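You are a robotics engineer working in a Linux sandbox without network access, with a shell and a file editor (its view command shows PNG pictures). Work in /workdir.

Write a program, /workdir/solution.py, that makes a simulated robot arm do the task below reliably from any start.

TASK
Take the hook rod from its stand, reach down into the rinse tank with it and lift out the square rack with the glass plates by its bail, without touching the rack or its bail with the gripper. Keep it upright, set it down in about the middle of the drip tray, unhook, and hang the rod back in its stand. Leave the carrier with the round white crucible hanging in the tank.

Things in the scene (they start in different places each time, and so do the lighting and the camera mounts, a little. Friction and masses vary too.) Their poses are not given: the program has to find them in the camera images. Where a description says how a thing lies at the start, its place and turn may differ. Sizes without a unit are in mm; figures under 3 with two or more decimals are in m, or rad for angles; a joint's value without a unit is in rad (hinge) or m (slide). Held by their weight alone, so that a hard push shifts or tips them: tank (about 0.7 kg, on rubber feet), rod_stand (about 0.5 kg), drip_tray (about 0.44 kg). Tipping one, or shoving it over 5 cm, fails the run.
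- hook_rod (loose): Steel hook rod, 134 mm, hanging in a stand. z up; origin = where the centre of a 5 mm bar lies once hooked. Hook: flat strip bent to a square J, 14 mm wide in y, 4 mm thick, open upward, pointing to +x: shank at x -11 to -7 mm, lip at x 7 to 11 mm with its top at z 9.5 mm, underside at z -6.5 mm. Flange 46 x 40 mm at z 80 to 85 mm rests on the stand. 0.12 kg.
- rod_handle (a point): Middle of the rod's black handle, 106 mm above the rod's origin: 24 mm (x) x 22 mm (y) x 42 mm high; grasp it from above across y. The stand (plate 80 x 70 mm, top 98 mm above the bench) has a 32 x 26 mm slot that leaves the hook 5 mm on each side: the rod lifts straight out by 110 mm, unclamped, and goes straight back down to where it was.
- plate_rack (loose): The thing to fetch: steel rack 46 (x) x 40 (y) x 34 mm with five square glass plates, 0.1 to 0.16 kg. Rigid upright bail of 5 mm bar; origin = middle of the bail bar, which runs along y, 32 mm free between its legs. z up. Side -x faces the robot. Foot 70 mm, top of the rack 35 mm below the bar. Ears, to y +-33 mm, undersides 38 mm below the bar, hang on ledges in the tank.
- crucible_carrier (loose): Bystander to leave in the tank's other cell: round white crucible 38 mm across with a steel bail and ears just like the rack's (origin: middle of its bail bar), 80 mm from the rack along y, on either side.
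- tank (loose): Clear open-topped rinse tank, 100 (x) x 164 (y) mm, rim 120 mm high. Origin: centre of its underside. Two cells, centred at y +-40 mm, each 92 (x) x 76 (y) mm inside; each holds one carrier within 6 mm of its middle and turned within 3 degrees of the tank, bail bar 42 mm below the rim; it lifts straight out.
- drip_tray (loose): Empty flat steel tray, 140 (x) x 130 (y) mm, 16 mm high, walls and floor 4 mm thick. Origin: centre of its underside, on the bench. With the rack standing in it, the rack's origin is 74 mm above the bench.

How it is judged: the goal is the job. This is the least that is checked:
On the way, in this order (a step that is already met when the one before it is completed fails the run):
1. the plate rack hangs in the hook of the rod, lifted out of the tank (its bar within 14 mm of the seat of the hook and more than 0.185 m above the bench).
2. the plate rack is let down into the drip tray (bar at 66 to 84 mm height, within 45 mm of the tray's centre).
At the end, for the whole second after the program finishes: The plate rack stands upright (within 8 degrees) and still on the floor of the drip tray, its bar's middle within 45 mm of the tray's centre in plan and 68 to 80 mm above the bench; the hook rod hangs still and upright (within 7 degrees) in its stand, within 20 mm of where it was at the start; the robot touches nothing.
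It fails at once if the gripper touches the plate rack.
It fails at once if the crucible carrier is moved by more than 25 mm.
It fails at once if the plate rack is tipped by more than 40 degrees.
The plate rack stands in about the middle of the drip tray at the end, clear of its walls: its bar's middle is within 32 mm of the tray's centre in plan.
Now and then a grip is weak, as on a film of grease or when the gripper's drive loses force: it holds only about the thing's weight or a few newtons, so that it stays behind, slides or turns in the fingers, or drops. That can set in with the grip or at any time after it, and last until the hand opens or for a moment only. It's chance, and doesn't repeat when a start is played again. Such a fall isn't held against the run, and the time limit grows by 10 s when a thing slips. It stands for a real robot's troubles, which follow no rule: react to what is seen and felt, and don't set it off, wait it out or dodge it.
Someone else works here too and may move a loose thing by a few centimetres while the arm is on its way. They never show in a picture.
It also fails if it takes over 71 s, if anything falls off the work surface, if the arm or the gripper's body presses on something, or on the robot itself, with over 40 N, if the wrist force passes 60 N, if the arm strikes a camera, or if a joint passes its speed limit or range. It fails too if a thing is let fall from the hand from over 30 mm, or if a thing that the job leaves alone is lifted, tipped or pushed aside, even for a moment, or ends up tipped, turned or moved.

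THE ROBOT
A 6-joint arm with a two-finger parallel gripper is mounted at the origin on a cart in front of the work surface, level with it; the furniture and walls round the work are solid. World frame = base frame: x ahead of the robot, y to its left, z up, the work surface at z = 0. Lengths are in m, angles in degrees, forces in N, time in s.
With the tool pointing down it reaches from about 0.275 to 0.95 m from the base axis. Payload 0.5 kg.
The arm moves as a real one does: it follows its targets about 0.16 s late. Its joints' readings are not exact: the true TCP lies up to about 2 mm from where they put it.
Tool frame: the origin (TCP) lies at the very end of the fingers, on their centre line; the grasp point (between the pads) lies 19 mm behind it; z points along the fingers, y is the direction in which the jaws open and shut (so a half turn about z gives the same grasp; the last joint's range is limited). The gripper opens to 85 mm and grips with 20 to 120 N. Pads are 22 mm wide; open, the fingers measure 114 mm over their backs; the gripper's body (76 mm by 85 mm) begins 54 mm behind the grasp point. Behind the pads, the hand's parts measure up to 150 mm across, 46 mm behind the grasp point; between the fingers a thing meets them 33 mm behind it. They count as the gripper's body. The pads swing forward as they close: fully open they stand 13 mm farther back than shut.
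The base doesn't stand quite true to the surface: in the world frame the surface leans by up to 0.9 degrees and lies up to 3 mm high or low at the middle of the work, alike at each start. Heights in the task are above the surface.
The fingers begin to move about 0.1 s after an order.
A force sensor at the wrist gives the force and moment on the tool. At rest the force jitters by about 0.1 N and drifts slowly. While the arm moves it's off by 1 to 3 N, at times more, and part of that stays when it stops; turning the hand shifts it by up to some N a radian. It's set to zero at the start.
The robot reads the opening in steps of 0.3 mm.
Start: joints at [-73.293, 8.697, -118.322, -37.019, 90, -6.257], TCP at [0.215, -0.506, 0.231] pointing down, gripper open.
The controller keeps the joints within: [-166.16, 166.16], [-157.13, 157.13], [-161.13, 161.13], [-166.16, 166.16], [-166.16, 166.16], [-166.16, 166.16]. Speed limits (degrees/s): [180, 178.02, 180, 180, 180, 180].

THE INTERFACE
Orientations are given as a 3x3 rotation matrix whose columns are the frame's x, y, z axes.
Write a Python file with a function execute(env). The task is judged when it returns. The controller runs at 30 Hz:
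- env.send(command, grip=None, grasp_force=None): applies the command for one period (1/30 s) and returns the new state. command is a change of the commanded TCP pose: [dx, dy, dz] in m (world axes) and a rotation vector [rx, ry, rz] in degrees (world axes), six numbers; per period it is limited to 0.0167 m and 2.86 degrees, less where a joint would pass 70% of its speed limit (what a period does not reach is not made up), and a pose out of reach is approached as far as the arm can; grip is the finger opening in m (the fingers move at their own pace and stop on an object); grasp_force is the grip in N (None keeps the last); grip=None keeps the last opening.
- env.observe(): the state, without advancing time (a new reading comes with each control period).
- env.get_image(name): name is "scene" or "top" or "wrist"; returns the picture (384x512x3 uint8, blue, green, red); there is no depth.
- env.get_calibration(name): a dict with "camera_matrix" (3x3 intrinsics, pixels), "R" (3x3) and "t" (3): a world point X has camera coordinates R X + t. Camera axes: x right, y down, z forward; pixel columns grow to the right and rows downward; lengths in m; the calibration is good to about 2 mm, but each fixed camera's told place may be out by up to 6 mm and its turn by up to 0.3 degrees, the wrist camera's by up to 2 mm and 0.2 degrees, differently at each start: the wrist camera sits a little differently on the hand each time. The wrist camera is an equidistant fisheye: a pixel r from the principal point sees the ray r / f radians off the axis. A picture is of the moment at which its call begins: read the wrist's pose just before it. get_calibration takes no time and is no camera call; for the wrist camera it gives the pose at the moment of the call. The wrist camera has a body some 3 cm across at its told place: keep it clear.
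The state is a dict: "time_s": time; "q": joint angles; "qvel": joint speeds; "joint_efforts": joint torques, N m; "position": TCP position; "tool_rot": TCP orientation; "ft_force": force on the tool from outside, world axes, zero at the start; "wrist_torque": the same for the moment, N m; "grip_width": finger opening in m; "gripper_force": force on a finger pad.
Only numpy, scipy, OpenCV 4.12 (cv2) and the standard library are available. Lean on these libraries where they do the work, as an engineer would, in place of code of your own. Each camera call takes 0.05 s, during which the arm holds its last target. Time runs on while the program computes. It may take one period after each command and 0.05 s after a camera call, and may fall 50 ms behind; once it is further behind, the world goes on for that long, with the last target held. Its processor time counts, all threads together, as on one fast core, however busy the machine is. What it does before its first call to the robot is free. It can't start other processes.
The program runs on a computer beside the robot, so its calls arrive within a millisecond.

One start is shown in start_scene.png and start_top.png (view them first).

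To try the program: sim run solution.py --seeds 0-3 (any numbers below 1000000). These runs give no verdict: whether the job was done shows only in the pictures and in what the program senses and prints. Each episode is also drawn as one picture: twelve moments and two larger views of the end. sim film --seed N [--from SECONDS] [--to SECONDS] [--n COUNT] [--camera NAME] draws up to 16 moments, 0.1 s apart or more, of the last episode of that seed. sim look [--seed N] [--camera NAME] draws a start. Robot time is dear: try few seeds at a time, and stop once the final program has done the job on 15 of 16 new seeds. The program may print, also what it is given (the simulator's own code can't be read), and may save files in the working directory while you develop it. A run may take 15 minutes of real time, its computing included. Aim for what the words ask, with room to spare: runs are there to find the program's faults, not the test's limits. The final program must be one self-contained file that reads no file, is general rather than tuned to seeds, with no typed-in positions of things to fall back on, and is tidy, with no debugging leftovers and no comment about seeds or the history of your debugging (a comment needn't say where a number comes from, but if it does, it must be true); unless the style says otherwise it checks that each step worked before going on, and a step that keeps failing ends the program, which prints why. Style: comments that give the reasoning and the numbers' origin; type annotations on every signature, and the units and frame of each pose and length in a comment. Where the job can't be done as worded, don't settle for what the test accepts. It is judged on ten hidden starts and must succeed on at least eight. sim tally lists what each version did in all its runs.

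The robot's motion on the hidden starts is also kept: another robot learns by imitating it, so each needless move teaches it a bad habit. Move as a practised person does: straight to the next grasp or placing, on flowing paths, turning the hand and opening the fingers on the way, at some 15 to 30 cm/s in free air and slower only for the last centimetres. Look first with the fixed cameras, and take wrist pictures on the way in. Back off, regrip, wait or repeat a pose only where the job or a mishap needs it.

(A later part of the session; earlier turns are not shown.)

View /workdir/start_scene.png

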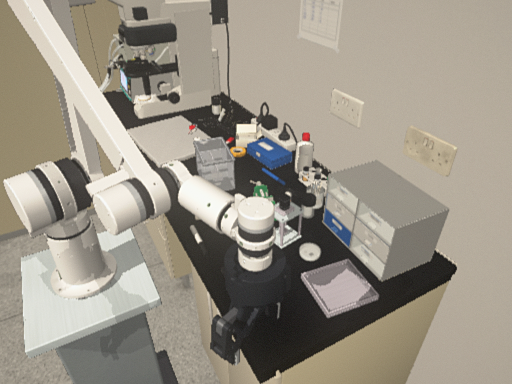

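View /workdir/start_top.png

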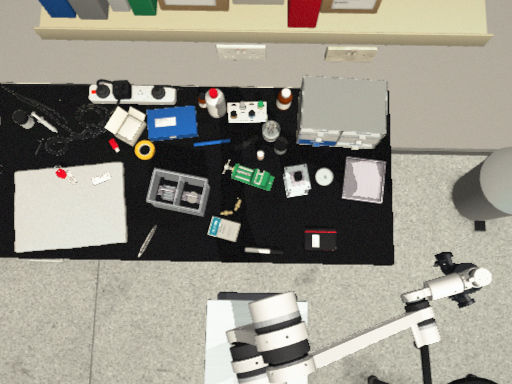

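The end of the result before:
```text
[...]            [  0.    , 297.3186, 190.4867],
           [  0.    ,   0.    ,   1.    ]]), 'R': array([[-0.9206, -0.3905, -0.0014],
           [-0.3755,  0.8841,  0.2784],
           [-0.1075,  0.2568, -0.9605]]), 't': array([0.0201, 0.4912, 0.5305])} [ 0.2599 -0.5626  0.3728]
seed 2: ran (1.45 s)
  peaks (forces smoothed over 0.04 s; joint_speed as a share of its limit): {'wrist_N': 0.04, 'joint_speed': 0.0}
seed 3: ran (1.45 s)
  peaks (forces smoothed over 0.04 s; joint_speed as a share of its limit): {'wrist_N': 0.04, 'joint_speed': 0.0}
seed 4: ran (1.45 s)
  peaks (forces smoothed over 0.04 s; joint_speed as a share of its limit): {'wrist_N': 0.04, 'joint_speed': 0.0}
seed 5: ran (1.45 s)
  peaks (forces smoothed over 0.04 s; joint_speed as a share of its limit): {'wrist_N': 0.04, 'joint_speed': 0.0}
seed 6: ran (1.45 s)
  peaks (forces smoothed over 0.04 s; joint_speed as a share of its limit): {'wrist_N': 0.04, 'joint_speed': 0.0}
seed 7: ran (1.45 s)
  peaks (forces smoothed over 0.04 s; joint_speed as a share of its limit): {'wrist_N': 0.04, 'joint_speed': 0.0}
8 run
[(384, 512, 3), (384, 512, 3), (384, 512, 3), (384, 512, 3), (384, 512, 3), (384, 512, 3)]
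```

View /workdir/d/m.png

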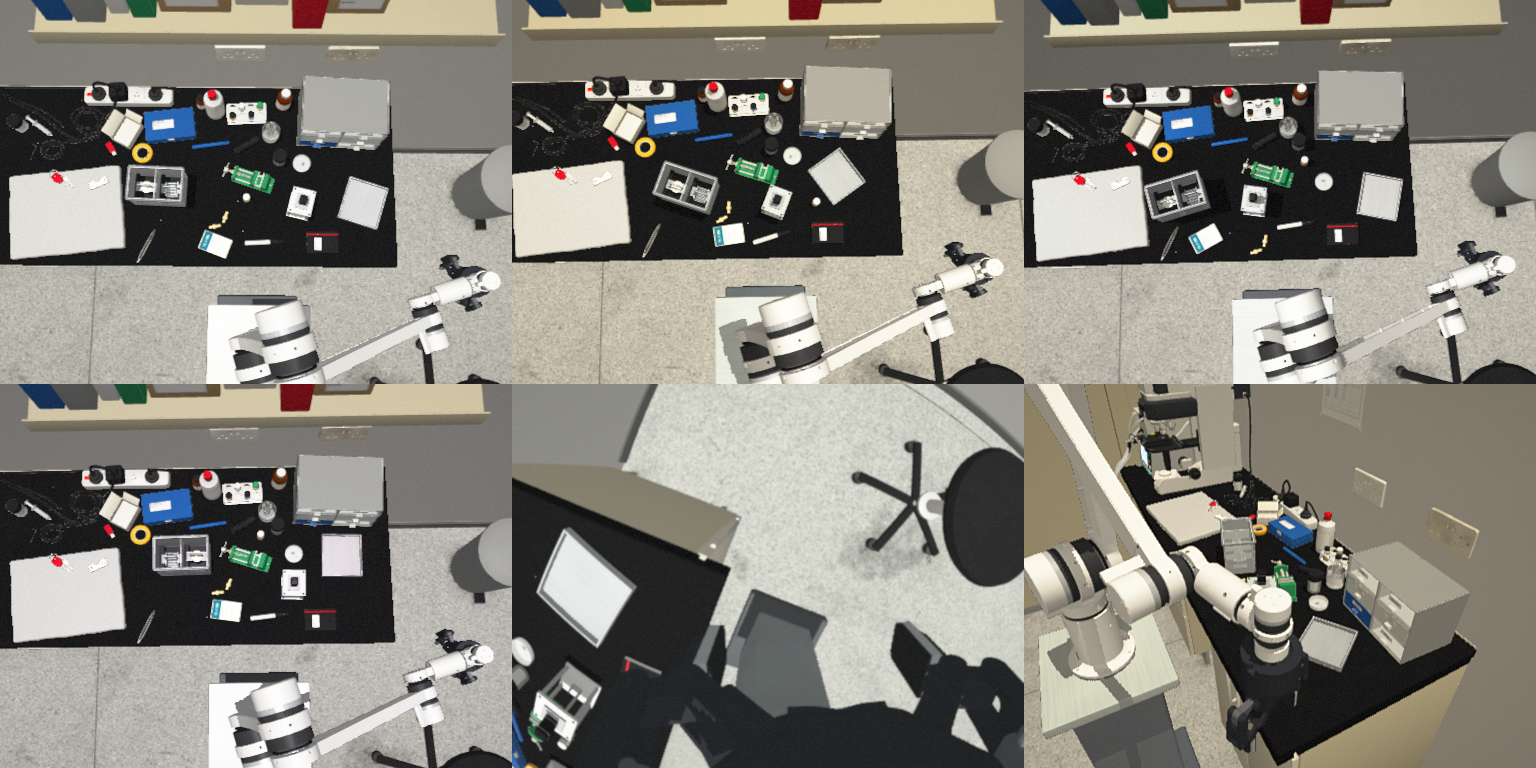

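```bash
cd /workdir; cat > u.py <<'E'
import numpy as np, cv2, pickle
def proj(c,X,fish=False):
    P=X@np.array(c['R']).T+c['t']; K=np.array(c['camera_matrix'])
    if fish:
        r=np.hypot(P[...,0],P[...,1]); k=np.arctan2(r,P[...,2])/np.maximum(r,1e-9)
    else: k=1/P[...,2]
    return np.stack([K[0,0]*P[...,0]*k+K[0,2],K[1,1]*P[...,1]*k+K[1,2]],-1)
def ortho(img,c,z,x0,x1,y0,y1,res,fish=False):
    X,Y=np.meshgrid(np.arange(x1,x0,-res),np.arange(y1,y0,-res),indexing='ij')
    uv=proj(c,np.stack([X,Y,np.full_like(X,z)],-1),fish).astype(np.float32)
    return cv2.remap(img,uv[...,0],uv[...,1],cv2.INTER_CUBIC)
E
python3 -c "
from u import *
a=[]
for i in range(8):
    g=pickle.load(open(f'd/g{i}.pkl','rb')); a.append(ortho(*g['top'],0.1,0.33,0.68,-0.45,0.45,0.001))
cv2.imwrite('d/m.png',np.vstack([np.hstack(a[i:i+2]) for i in range(0,8,2)]))"
```

View /workdir/d/m.png

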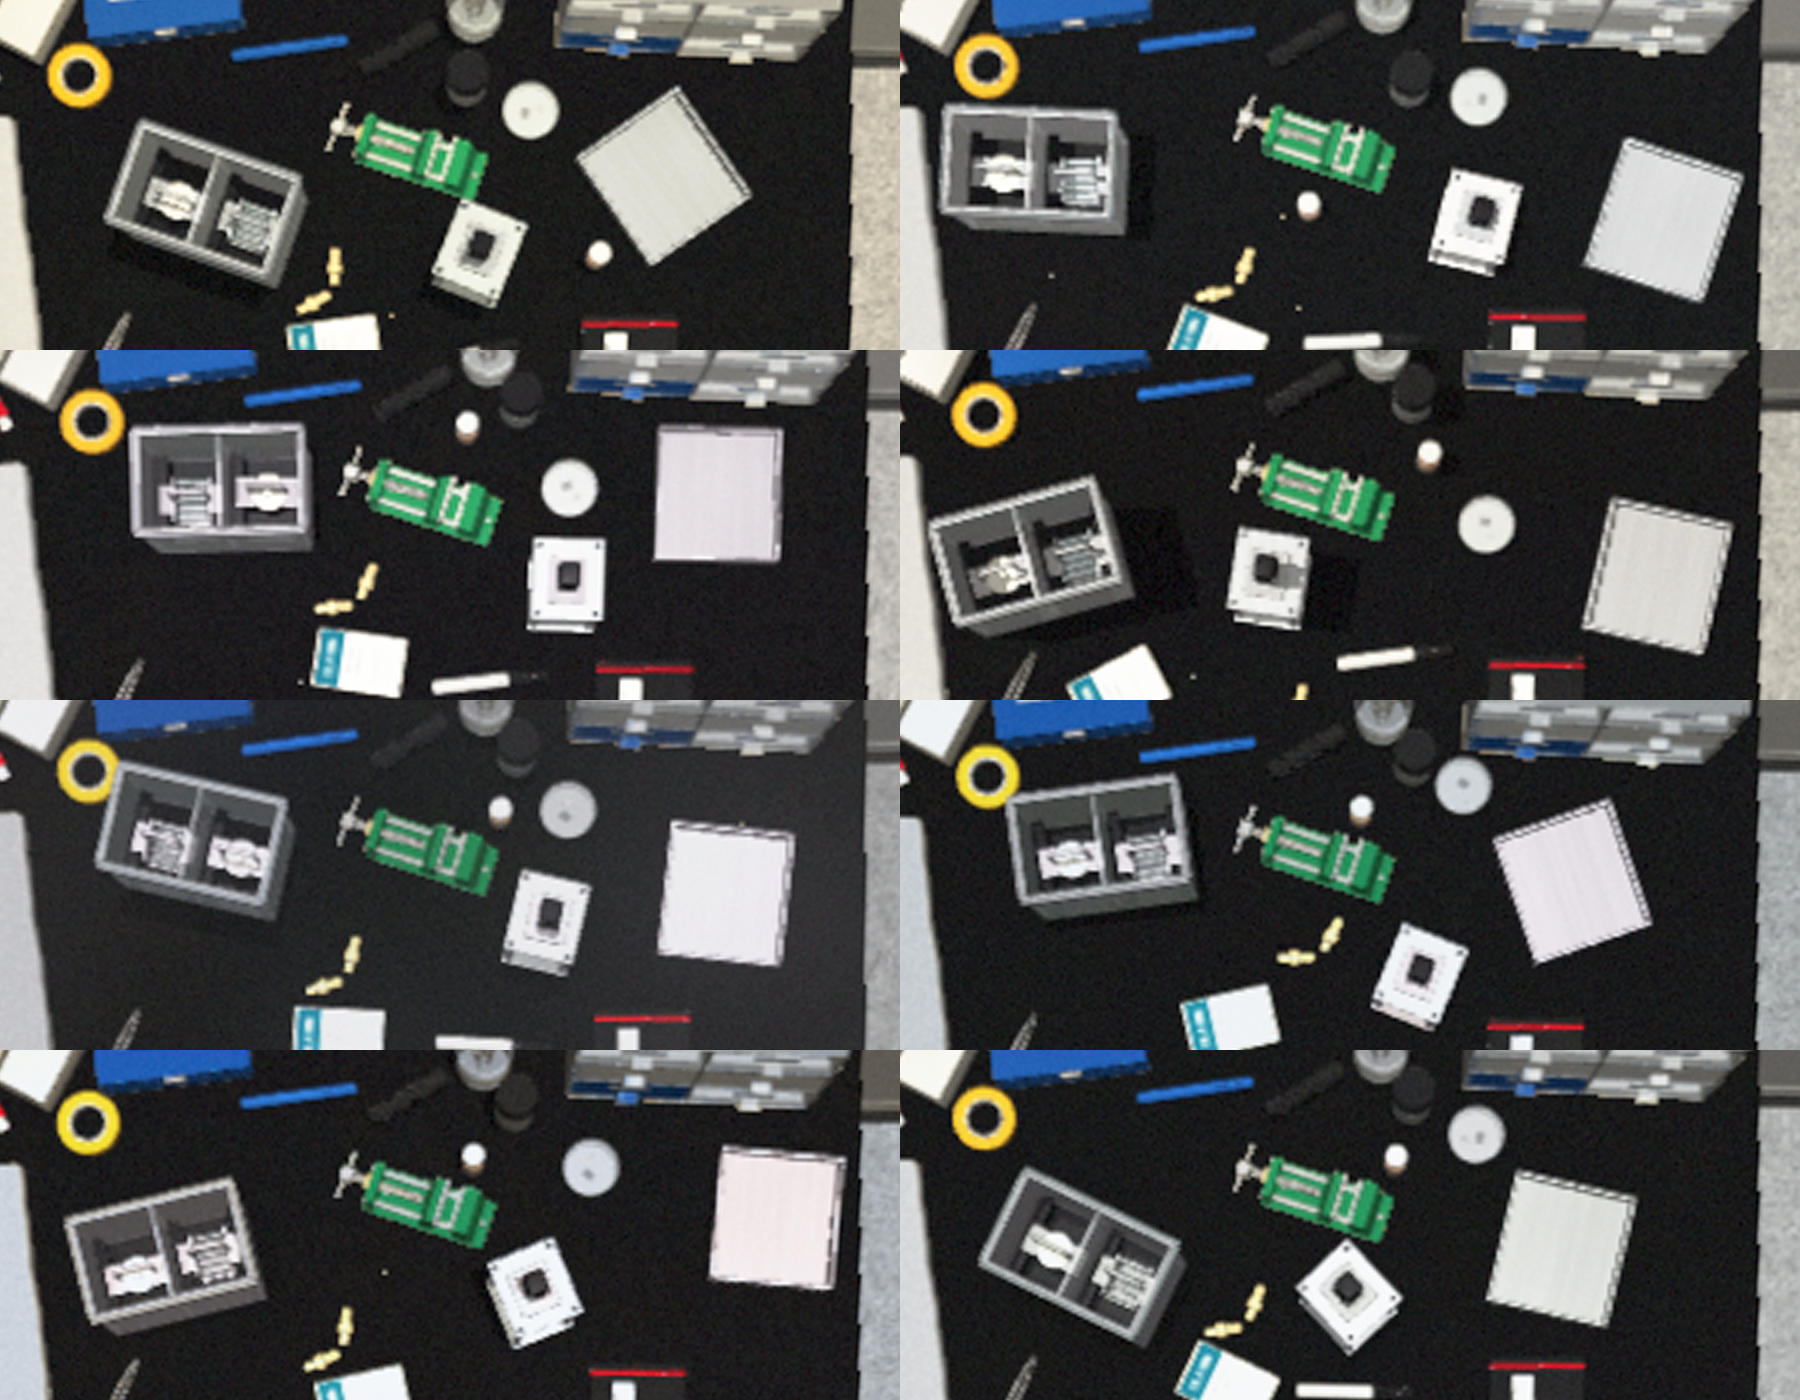

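```bash
cd /workdir; cat > coarse.py <<'E'
from u import *
import time
cv2.setNumThreads(1)
RES=0.003
def template(layers,half,yaw):
    n=int(half/RES); S=4
    im=np.zeros(((2*n+1)*S,)*2,np.float32); mk=np.zeros_like(im)
    c,s=np.cos(yaw),np.sin(yaw)
    for (cx,cy,hx,hy,v) in layers:
        P=np.array([[cx+a*hx,cy+b*hy] for a,b in((1,1),(1,-1),(-1,-1),(-1,1))])@np.array([[c,s],[-s,c]])
        px=(P[:,::-1]/RES+n+.5)*S-.5
        cv2.fillConvexPoly(im,np.round(px*16).astype(np.int32),v,shift=4)
    return cv2.resize(im,None,fx=1/S,fy=1/S,interpolation=cv2.INTER_AREA)
M={'tray':(0.012,[(0,0,.070,.065,1)],.1),
   'stand':(0.098,[(0,0,.040,.035,1),(0.003,0,.014,.011,0)],.055),
   'tank':(0.120,[(0,0,.050,.082,1),(0,.04,.046,.038,.3),(0,-.04,.046,.038,.3)],.1)}
def find(img,c,name):
    z,L,half=M[name]
    xs=np.arange(0.2,0.85,RES); ys=np.arange(-0.6,0.6,RES)
    X,Y=np.meshgrid(xs,ys,indexing='ij')
    uv=proj(c,np.stack([X,Y,np.full_like(X,z)],-1)).astype(np.float32)
    g=cv2.remap(img.min(2).astype(np.float32),uv[...,0],uv[...,1],cv2.INTER_LINEAR)
    if name=='tank': g=cv2.morphologyEx(g,cv2.MORPH_TOPHAT,np.ones((4,4),np.uint8))
    best=None
    for yaw in np.radians(np.arange(-90,90,5)):
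        T=template(L,half,yaw)
        if name=='tank': T=cv2.morphologyEx(T,cv2.MORPH_TOPHAT,np.ones((4,4),np.uint8))
        r=cv2.matchTemplate(g,T,cv2.TM_CCOEFF_NORMED)
        if best is None: best=r.copy(); by=np.full_like(r,yaw)
        by[r>best]=yaw; best=np.maximum(best,r)
    i,j=np.unravel_index(best.argmax(),best.shape); n=T.shape[0]//2
    sc=best[i,j]; best[max(i-15,0):i+15,max(j-15,0):j+15]=0
    return xs[i+n],ys[j+n],np.degrees(by[i,j]),sc,best.max()
if __name__=='__main__':
  for i in range(8):
    g=pickle.load(open(f'd/g{i}.pkl','rb')); t=time.time()
    print(i,[(n,np.round(find(*g['top'],n),3).tolist()) for n in M],round(time.time()-t,2))
E
python3 coarse.py
```

```text
0 [('tray', [0.521, -0.228, 35.0, 0.948, 0.603]), ('stand', [0.431, -0.03, -20.0, 0.934, 0.662]), ('tank', [0.479, 0.243, -20.0, 0.527, 0.43])] 0.19
1 [('tray', [0.476, -0.333, -20.0, 0.981, 0.673]), ('stand', [0.464, -0.126, -15.0, 0.857, 0.667]), ('tank', [0.515, 0.318, 0.0, 0.392, 0.39])] 0.18
2 [('tray', [0.554, -0.285, 0.0, 0.96, 0.677]), ('stand', [0.452, -0.117, -5.0, 0.895, 0.664]), ('tank', [0.392, 0.45, -80.0, 0.41, 0.392])] 0.17
3 [('tray', [0.47, -0.324, -15.0, 0.974, 0.646]), ('stand', [0.458, 0.084, -10.0, 0.864, 0.66]), ('tank', [0.476, 0.321, 15.0, 0.502, 0.373])] 0.17
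4 [('tray', [0.506, -0.291, -5.0, 0.975, 0.606]), ('stand', [0.464, -0.096, -15.0, 0.9, 0.666]), ('tank', [0.542, 0.258, -15.0, 0.428, 0.414])] 0.17
5 [('tray', [0.518, -0.237, 20.0, 0.973, 0.619]), ('stand', [0.407, -0.069, -20.0, 0.919, 0.672]), ('tank', [0.389, 0.453, -85.0, 0.43, 0.395])] 0.17
6 [('tray', [0.533, -0.345, -5.0, 0.926, 0.655]), ('stand', [0.443, -0.084, 20.0, 0.87, 0.678]), ('tank', [0.476, 0.285, 15.0, 0.436, 0.398])] 0.17
7 [('tray', [0.497, -0.225, -15.0, 0.969, 0.616]), ('stand', [0.437, 0.0, 45.0, 0.914, 0.671]), ('tank', [0.473, 0.27, -25.0, 0.556, 0.402])] 0.17
```

```bash
cd /workdir; cat > ex1.py <<'E'
import numpy as np, cv2, pickle
from scipy.spatial.transform import Rotation as Ro
def down(y):
    y=np.radians(y); return np.array([[np.cos(y),np.sin(y),0],[np.sin(y),-np.cos(y),0],[0,0,-1]])
def execute(env):
    s=env.observe(); st={'p':s['position'].copy(),'R':s['tool_rot'].copy()}; shots=[]; log=[]
    def snap(tag):
        s=env.observe(); c=env.get_calibration('wrist'); shots.append((tag,s,c,env.get_image('wrist')))
    def go(p,yaw,T,tag=None,grip=None,f=None):
        p0=st['p'].copy(); R0=st['R'].copy(); rv=Ro.from_matrix(down(yaw)@R0.T).as_rotvec(); n=int(T*30); u0=0
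        for k in range(1,n+1):
            t=k/n; u=t**3*(10-15*t+6*t*t)
            s=env.send(np.r_[(np.array(p)-p0)*(u-u0),np.degrees(rv)*(u-u0)],grip,f); u0=u; log.append((p0+(np.array(p)-p0)*u,s))
        st['p']=np.array(p,float); st['R']=down(yaw)
        for k in range(10): s=env.send(np.zeros(6)); log.append((st['p'],s))
        print(tag,np.round(s['position']-p,4),np.round(s['q'],1),np.round(s['ft_force'],1))
        if tag: snap(tag)
    snap('start')
    go([.476,-.333,.25],-15,2,'tray')
    go([.464,-.126,.26],-15,1.5,'s26')
    go([.464,-.126,.20],-15,.8,'s20')
    go([.464,-.126,.16],-15,.8,'s16')
    go([.464,-.126,.26],-15,.8)
    go([.49,.2,.28],-2,2,'t0')
    go([.49,.28,.26],-2,1,'t1')
    go([.49,.28,.18],-2,1,'t2')
    go([.49,.355,.18],-2,1,'t3')
    pickle.dump((shots,log),open('/workdir/d/ex1.pkl','wb'))
E
sim run ex1.py --seeds 0; python3 -c "
from u import *
sh,_=pickle.load(open('d/ex1.pkl','rb'))
a=[cv2.resize(x[3],None,fx=1.3,fy=1.3,interpolation=cv2.INTER_CUBIC) for x in sh]
cv2.imwrite('d/m.png',np.vstack([np.hstack(a[i:i+3]) for i in range(0,9,3)]))"
```

View /workdir/d/m.png

```text
seed 0: ran (15.65 s)
  peaks (forces smoothed over 0.04 s; joint_speed as a share of its limit): {'wrist_N': 1.24, 'joint_speed': 0.22}
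  printed:
    tray [-0.0002 -0.0007  0.0007] [ -41.    10.8 -112.5  -33.4   90.   -25.9] [-3.8 -0.7 -0.7]
    s26 [ 0.0002 -0.0007  0.0006] [ -22.4   -2.7 -125.6  -32.9   90.    -7.4] [-3.5 -0.7 -0.1]
    s20 [ 0.0004 -0.0006  0.0016] [ -22.4    3.3 -130.   -43.6   90.    -7.4] [-3.7 -0.9  0.2]
    s16 [ 0.0003 -0.0006  0.001 ] [ -22.4    8.5 -132.3  -51.    90.    -7.4] [-3.6 -0.6  0.2]
    None [-0.0006 -0.0002 -0.0015] [ -22.4   -2.6 -125.7  -33.    90.    -7.4] [-3.2 -0.3 -0.4]
    t0 [ 0.0001 -0.0008  0.0008] [  15.6    2.  -117.6  -29.7   90.    17.7] [-4.1 -1.8  0.1]
    t1 [ 0.0002 -0.0008  0.0009] [  23.6    7.9 -114.3  -32.3   89.9   25.6] [-4.6 -1.8 -0. ]
    t2 [ 0.0004 -0.0003  0.0013] [  23.6   15.2 -119.2  -44.6   89.9   25.6] [-4.1 -1.5 -0.1]
    t3 [ 0.0001 -0.0007  0.0008] [  30.2   19.6 -113.   -42.7   89.9   32.2] [-4.2 -1.4 -0.1]
seed 0 drawn, picture: /workdir/pics/film_9_0.png
1 run
```

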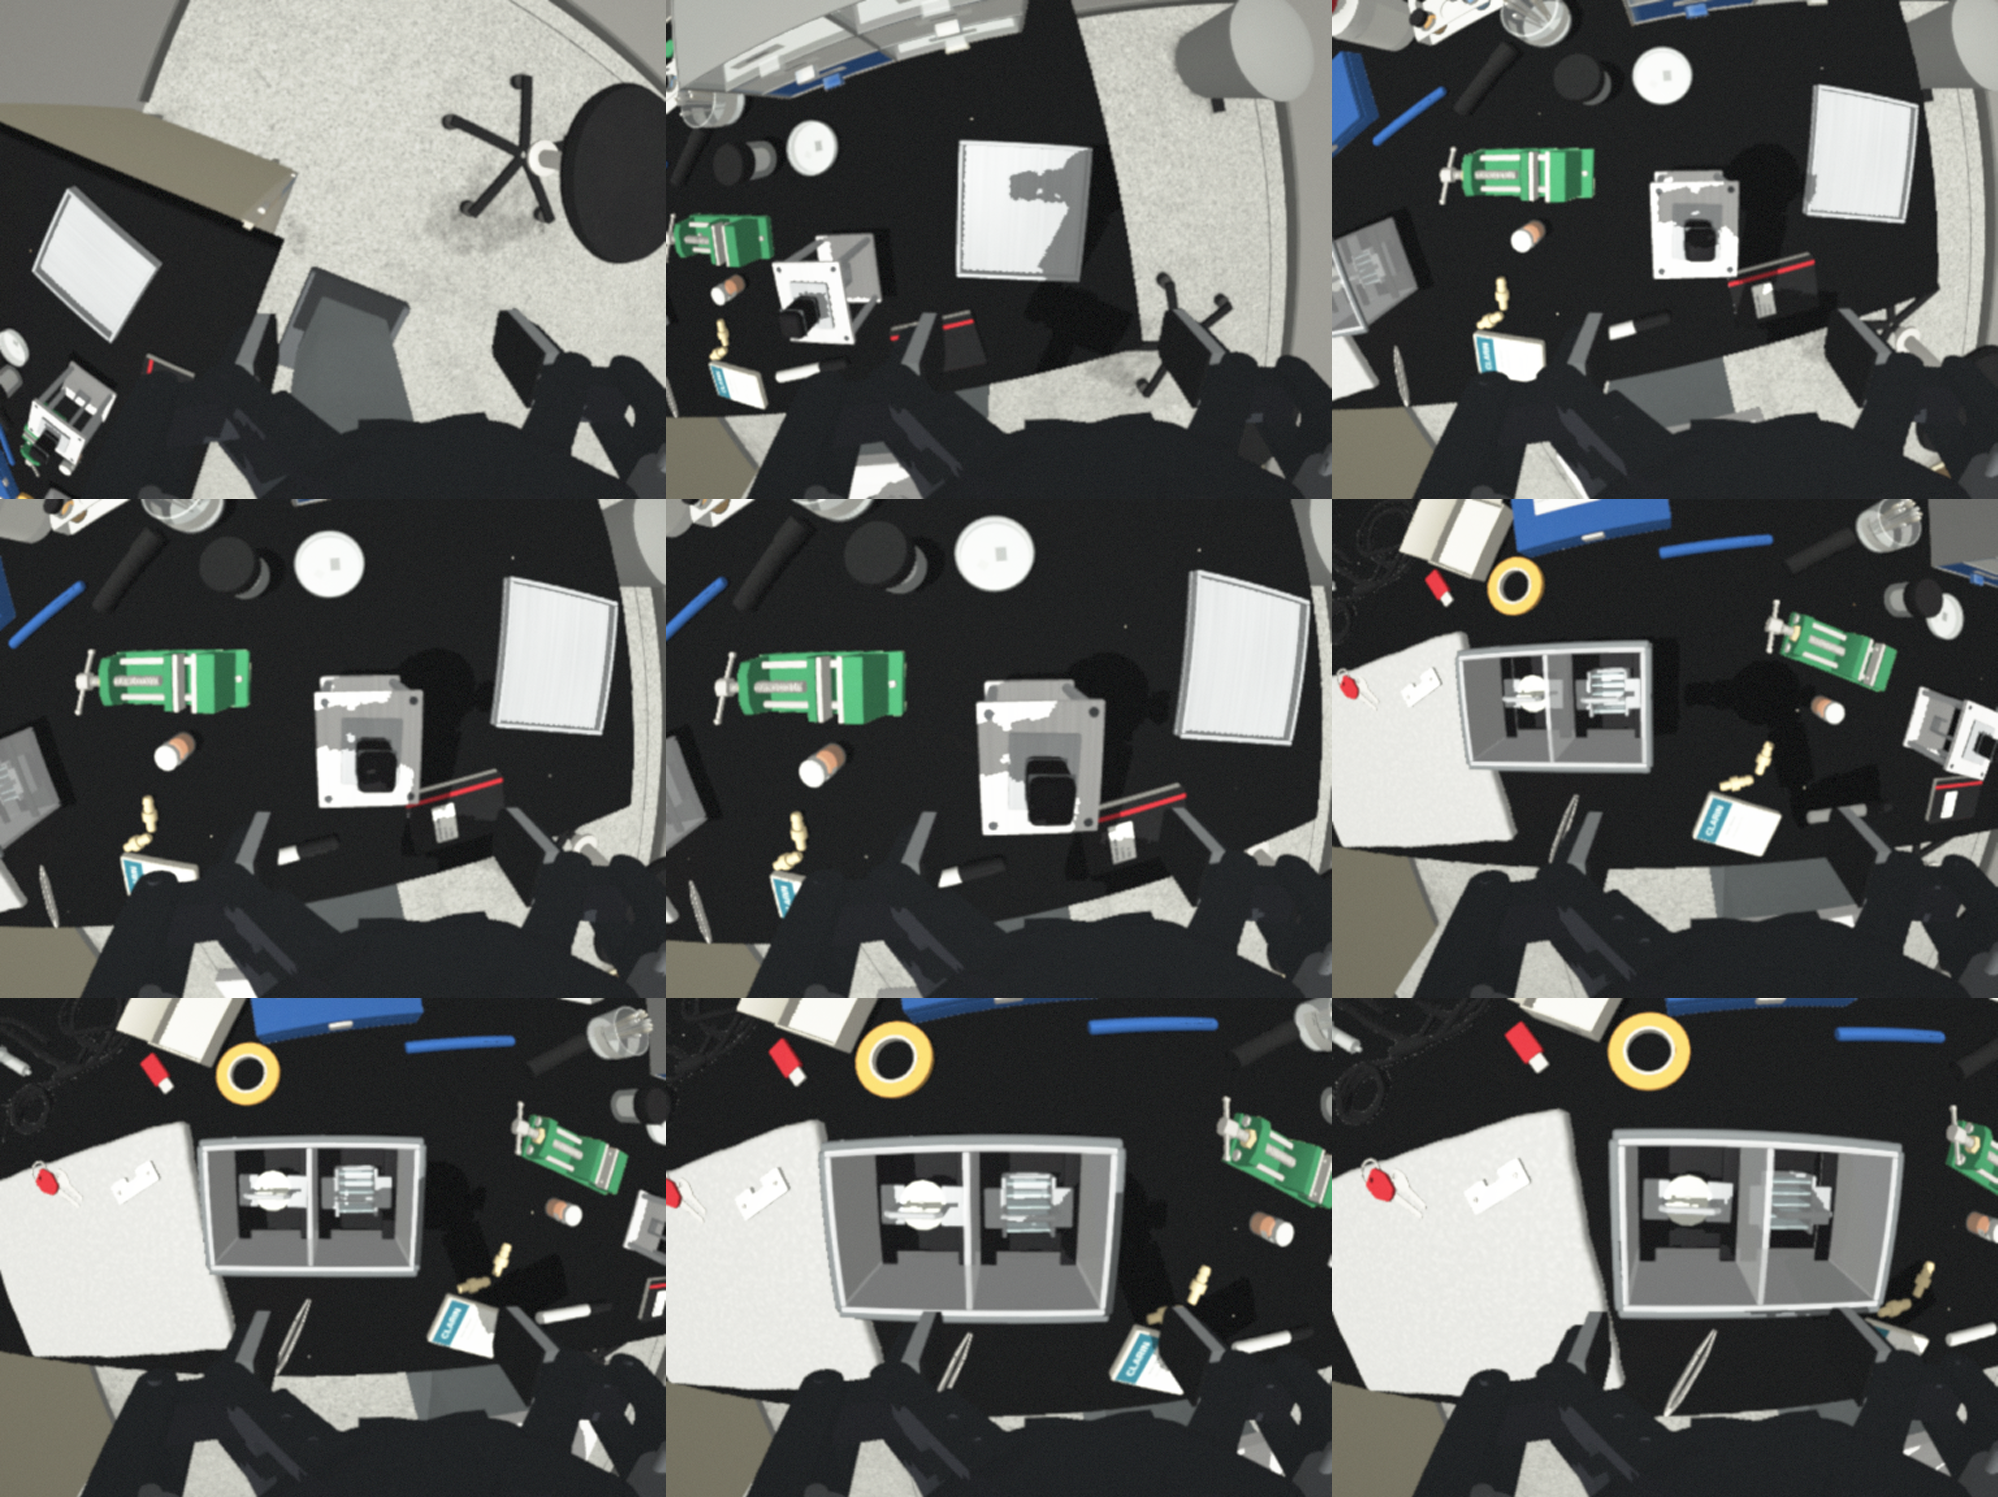

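```bash
cd /workdir; python3 -c "
from u import *
sh,_=pickle.load(open('d/ex1.pkl','rb'))
a=[ortho(x[3],x[2],0.078,0.44,0.59,0.22,0.42,0.00025,True) for x in sh[5:9]]
b=[ortho(x[3],x[2],0.098,0.39,0.54,-0.226,-0.026,0.00025,True) for x in (sh[1],sh[4])]
a+=b
cv2.imwrite('d/m.png',np.vstack([np.hstack(a[i:i+2]) for i in range(0,6,2)]))"
```

View /workdir/d/m.png

View /workdir/pics/film_9_0.png

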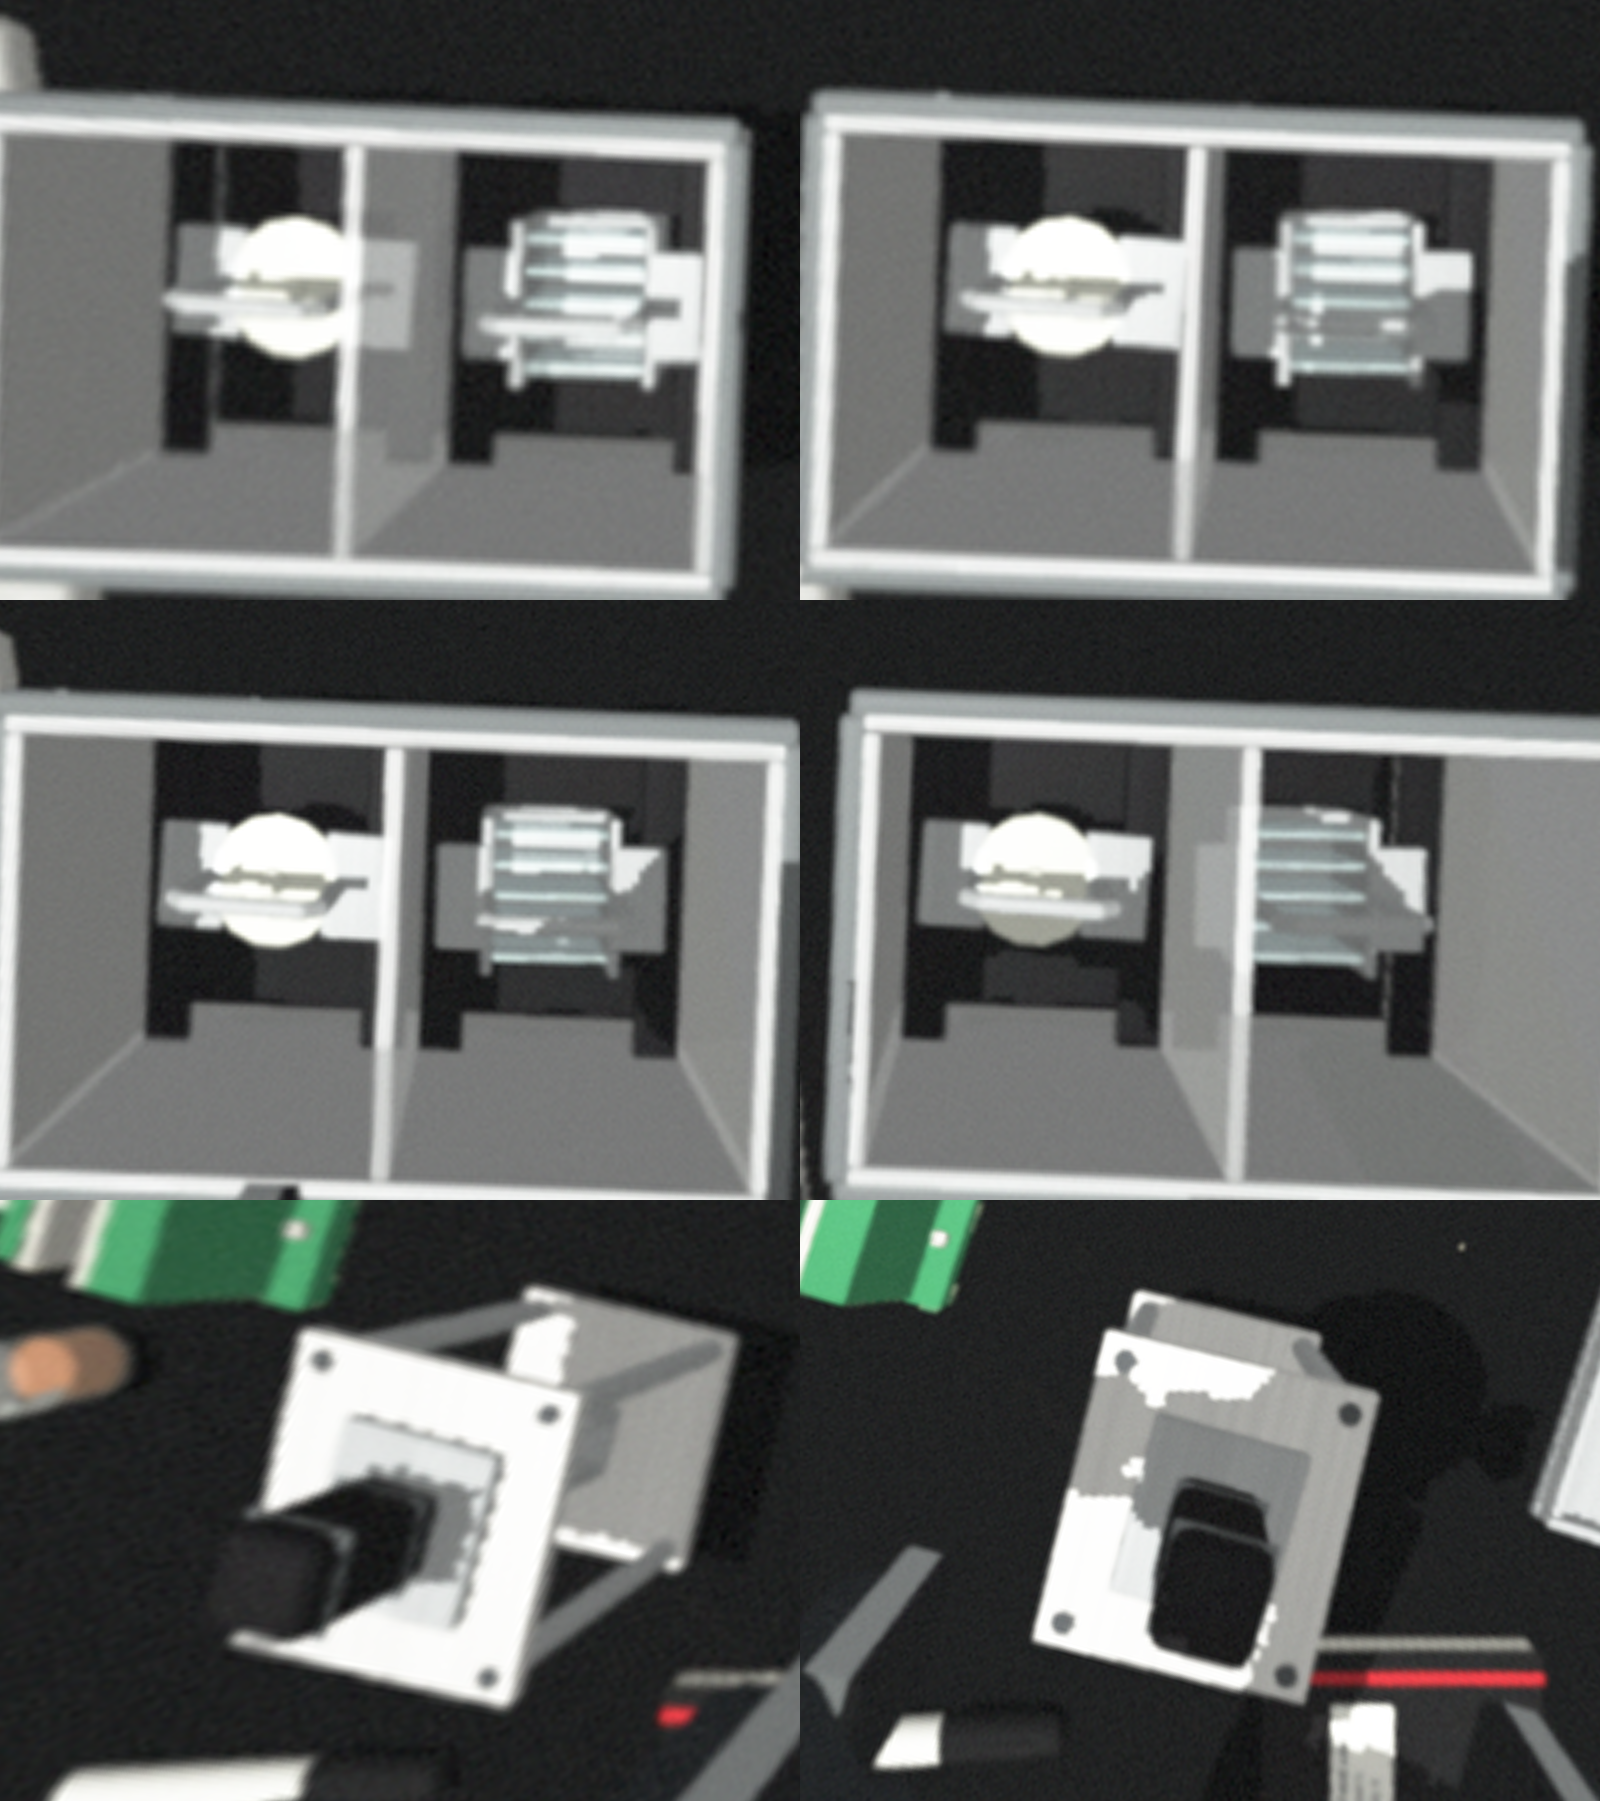

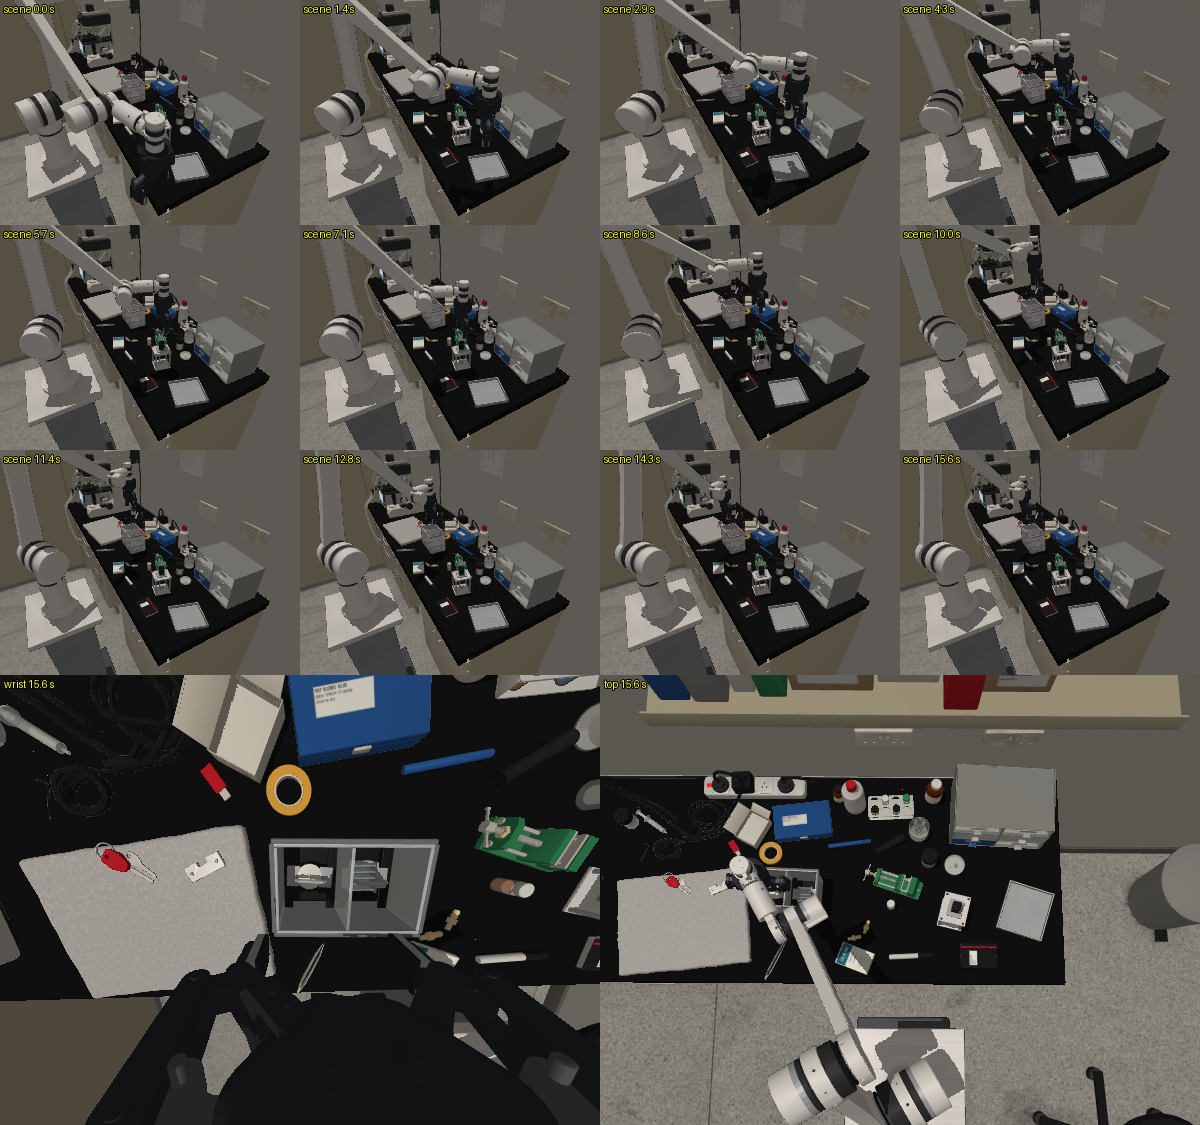

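```bash
cd /workdir; python3 - <<'E'
s=open('ex1.py').read()
s=s[:s.index("    snap('start')")]+'''
    go([.4605,-.1275,.2],-13.4,2.5,None,.05)
    go([.4605,-.1275,.109],-13.4,1,'pre')
    go([.4605,-.1275,.109],-13.4,.5,'closed',0,60)
    go([.4605,-.1275,.17],-13.4,.8,'half')
    go([.4605,-.1275,.25],-13.4,.8,'up')
    go([.48,.1,.26],-2,1.2,'mid')
    go([.4885,.281,.25],-2,1.2,'above')
    go([.4885,.281,.19],-2,1,'in')
    go([.4885,.281,.149],-2,1,'low')
    go([.5095,.2805,.149],-2,1,'under')
    go([.5095,.2805,.18],-2,1,'hooked')
    go([.5095,.2805,.31],-2,1.2,'out')
    go([.476,-.333,.31],-15,3,'tray')
    go([.476,-.333,.18],-15,1.2,'tray2')
    go([.476,-.333,.145],-15,1,'down')
    go([.455,-.327,.145],-15,1,'back')
    go([.455,-.327,.25],-15,1,'free')
    go([.4605,-.1275,.24],-13.4,1.5,'st')
    pickle.dump((shots,log),open('/workdir/d/ex2.pkl','wb'))
'''
s=s.replace("np.round(s['ft_force'],1))","np.round(s['ft_force'],1),np.round(s['wrist_torque'],2),s['grip_width'],s['gripper_force'])")
open('ex2.py','w').write(s)
E
sim run ex2.py --seeds 0; python3 -c "
from u import *
sh,_=pickle.load(open('d/ex2.pkl','rb'))
a=[cv2.putText(cv2.resize(x[3][90:330,170:410],None,fx=2,fy=2,interpolation=cv2.INTER_CUBIC),x[0],(5,20),0,.8,(0,255,255),2) for x in sh][1:]
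cv2.imwrite('d/m.png',np.vstack([np.hstack(a[i:i+4]) for i in range(0,16,4)]))"
```

View /workdir/d/m.png

```text
seed 0: ran (30.05 s)
  peaks (forces smoothed over 0.04 s; joint_speed as a share of its limit): {'wrist_N': 6.28, 'joint_speed': 0.25}
  printed:
    None [-0.0001 -0.0007  0.0007] [ -22.8    3.  -130.5  -43.6   90.    -9.3] [-3.4 -1.1 -0.2] [-0.04  0.12  0.01] 0.050018 0.0
    pre [ 0.0007 -0.0008  0.0014] [ -22.7   15.8 -134.7  -60.7   90.    -9.3] [-3.9 -0.9 -0. ] [0.   0.12 0.02] 0.050018 0.0
    closed [ 0.0006 -0.0007  0.0013] [ -22.7   15.8 -134.7  -60.8   90.    -9.3] [-5.2 -0.5  6. ] [0.17 0.44 0.04] 0.021356 60.259552001953125
    half [-0.0007 -0.0002 -0.0009] [ -22.7    7.  -132.3  -49.2   90.    -9.3] [-3.7 -0.9 -1.5] [-0.03  0.11  0.04] 0.021356 59.374839663505554
    up [-0.0002 -0.0004  0.0001] [ -22.7   -2.2 -126.8  -34.7   90.    -9.3] [-3.6 -0.9 -1.7] [-0.03  0.12  0.02] 0.021356 59.390875697135925
    mid [-0.     -0.0009  0.001 ] [   4.6   -1.6 -124.4  -33.    90.     6.7] [-4.2 -1.7 -1.2] [-0.04  0.14  0.05] 0.021356 59.46324348449707
    above [ 0.0001 -0.001   0.0009] [  23.7    8.6 -115.1  -33.8   89.9   25.8] [-4.1 -1.6 -1.3] [-0.05  0.14  0.03] 0.021356 59.45478022098541
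    in [ 0.0003 -0.0004  0.0011] [  23.8   14.1 -118.8  -43.1   89.9   25.8] [-3.9 -1.4 -1.3] [-0.05  0.12  0.02] 0.021356 59.41791236400604
    low [ 0.0003 -0.0004  0.001 ] [  23.8   18.6 -120.7  -49.4   89.9   25.8] [-4.  -1.7 -0.9] [-0.05  0.14  0.04] 0.021356 59.418604373931885
    under [ 0.0001 -0.0005  0.0007] [  22.9   20.4 -118.   -48.5   89.9   24.9] [-4.2 -1.7 -1.3] [-0.06  0.14  0.03] 0.021356 59.42487895488739
    hooked [-0.     -0.0006  0.0003] [  22.9   17.1 -116.6  -43.8   89.9   24.9] [-4.2 -1.2 -3. ] [-0.04  0.15  0.04] 0.021356 59.06874597072601
    out [-0.0001 -0.0006  0.0001] [  22.9    6.8 -107.7  -24.5   89.9   24.9] [-4.3 -1.9 -3.2] [-0.08  0.14  0.04] 0.021356 59.067678451538086
    tray [ 0.0002 -0.0003  0.0008] [ -40.9    6.7 -107.7  -24.6   90.   -25.9] [-3.6 -0.8 -2.6] [-0.03  0.12  0.02] 0.021356 59.09098505973816
    tray2 [ 0.0005 -0.0007  0.0015] [ -40.9   17.  -116.6  -43.8   90.1  -25.9] [-3.6 -1.  -2.5] [-0.02  0.08  0.03] 0.021356 59.158567786216736
    down [ 0.0002 -0.0008  0.001 ] [ -41.    20.8 -118.1  -49.1   90.   -25.9] [-3.4 -0.9 -1.6] [-0.03  0.12  0.03] 0.021356 59.19015169143677
    back [ 0.0002 -0.0005  0.0006] [ -41.9   18.8 -121.3  -50.2   90.   -26.9] [-3.3 -0.8 -1.3] [-0.03  0.11  0.03] 0.021356 59.22607719898224
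    free [-0.0002 -0.0002 -0.0001] [ -41.9    8.3 -115.6  -33.9   90.   -26.9] [-3.6 -1.1 -1.5] [-0.05  0.11  0.03] 0.021356 59.23693299293518
    st [ 0.0001 -0.0008  0.0006] [ -22.8   -1.3 -127.6  -36.4   90.    -9.3] [-3.2 -1.1 -1.3] [-0.04  0.1   0.03] 0.021356 59.312835931777954
seed 0 drawn, picture: /workdir/pics/film_10_0.png
1 run
```

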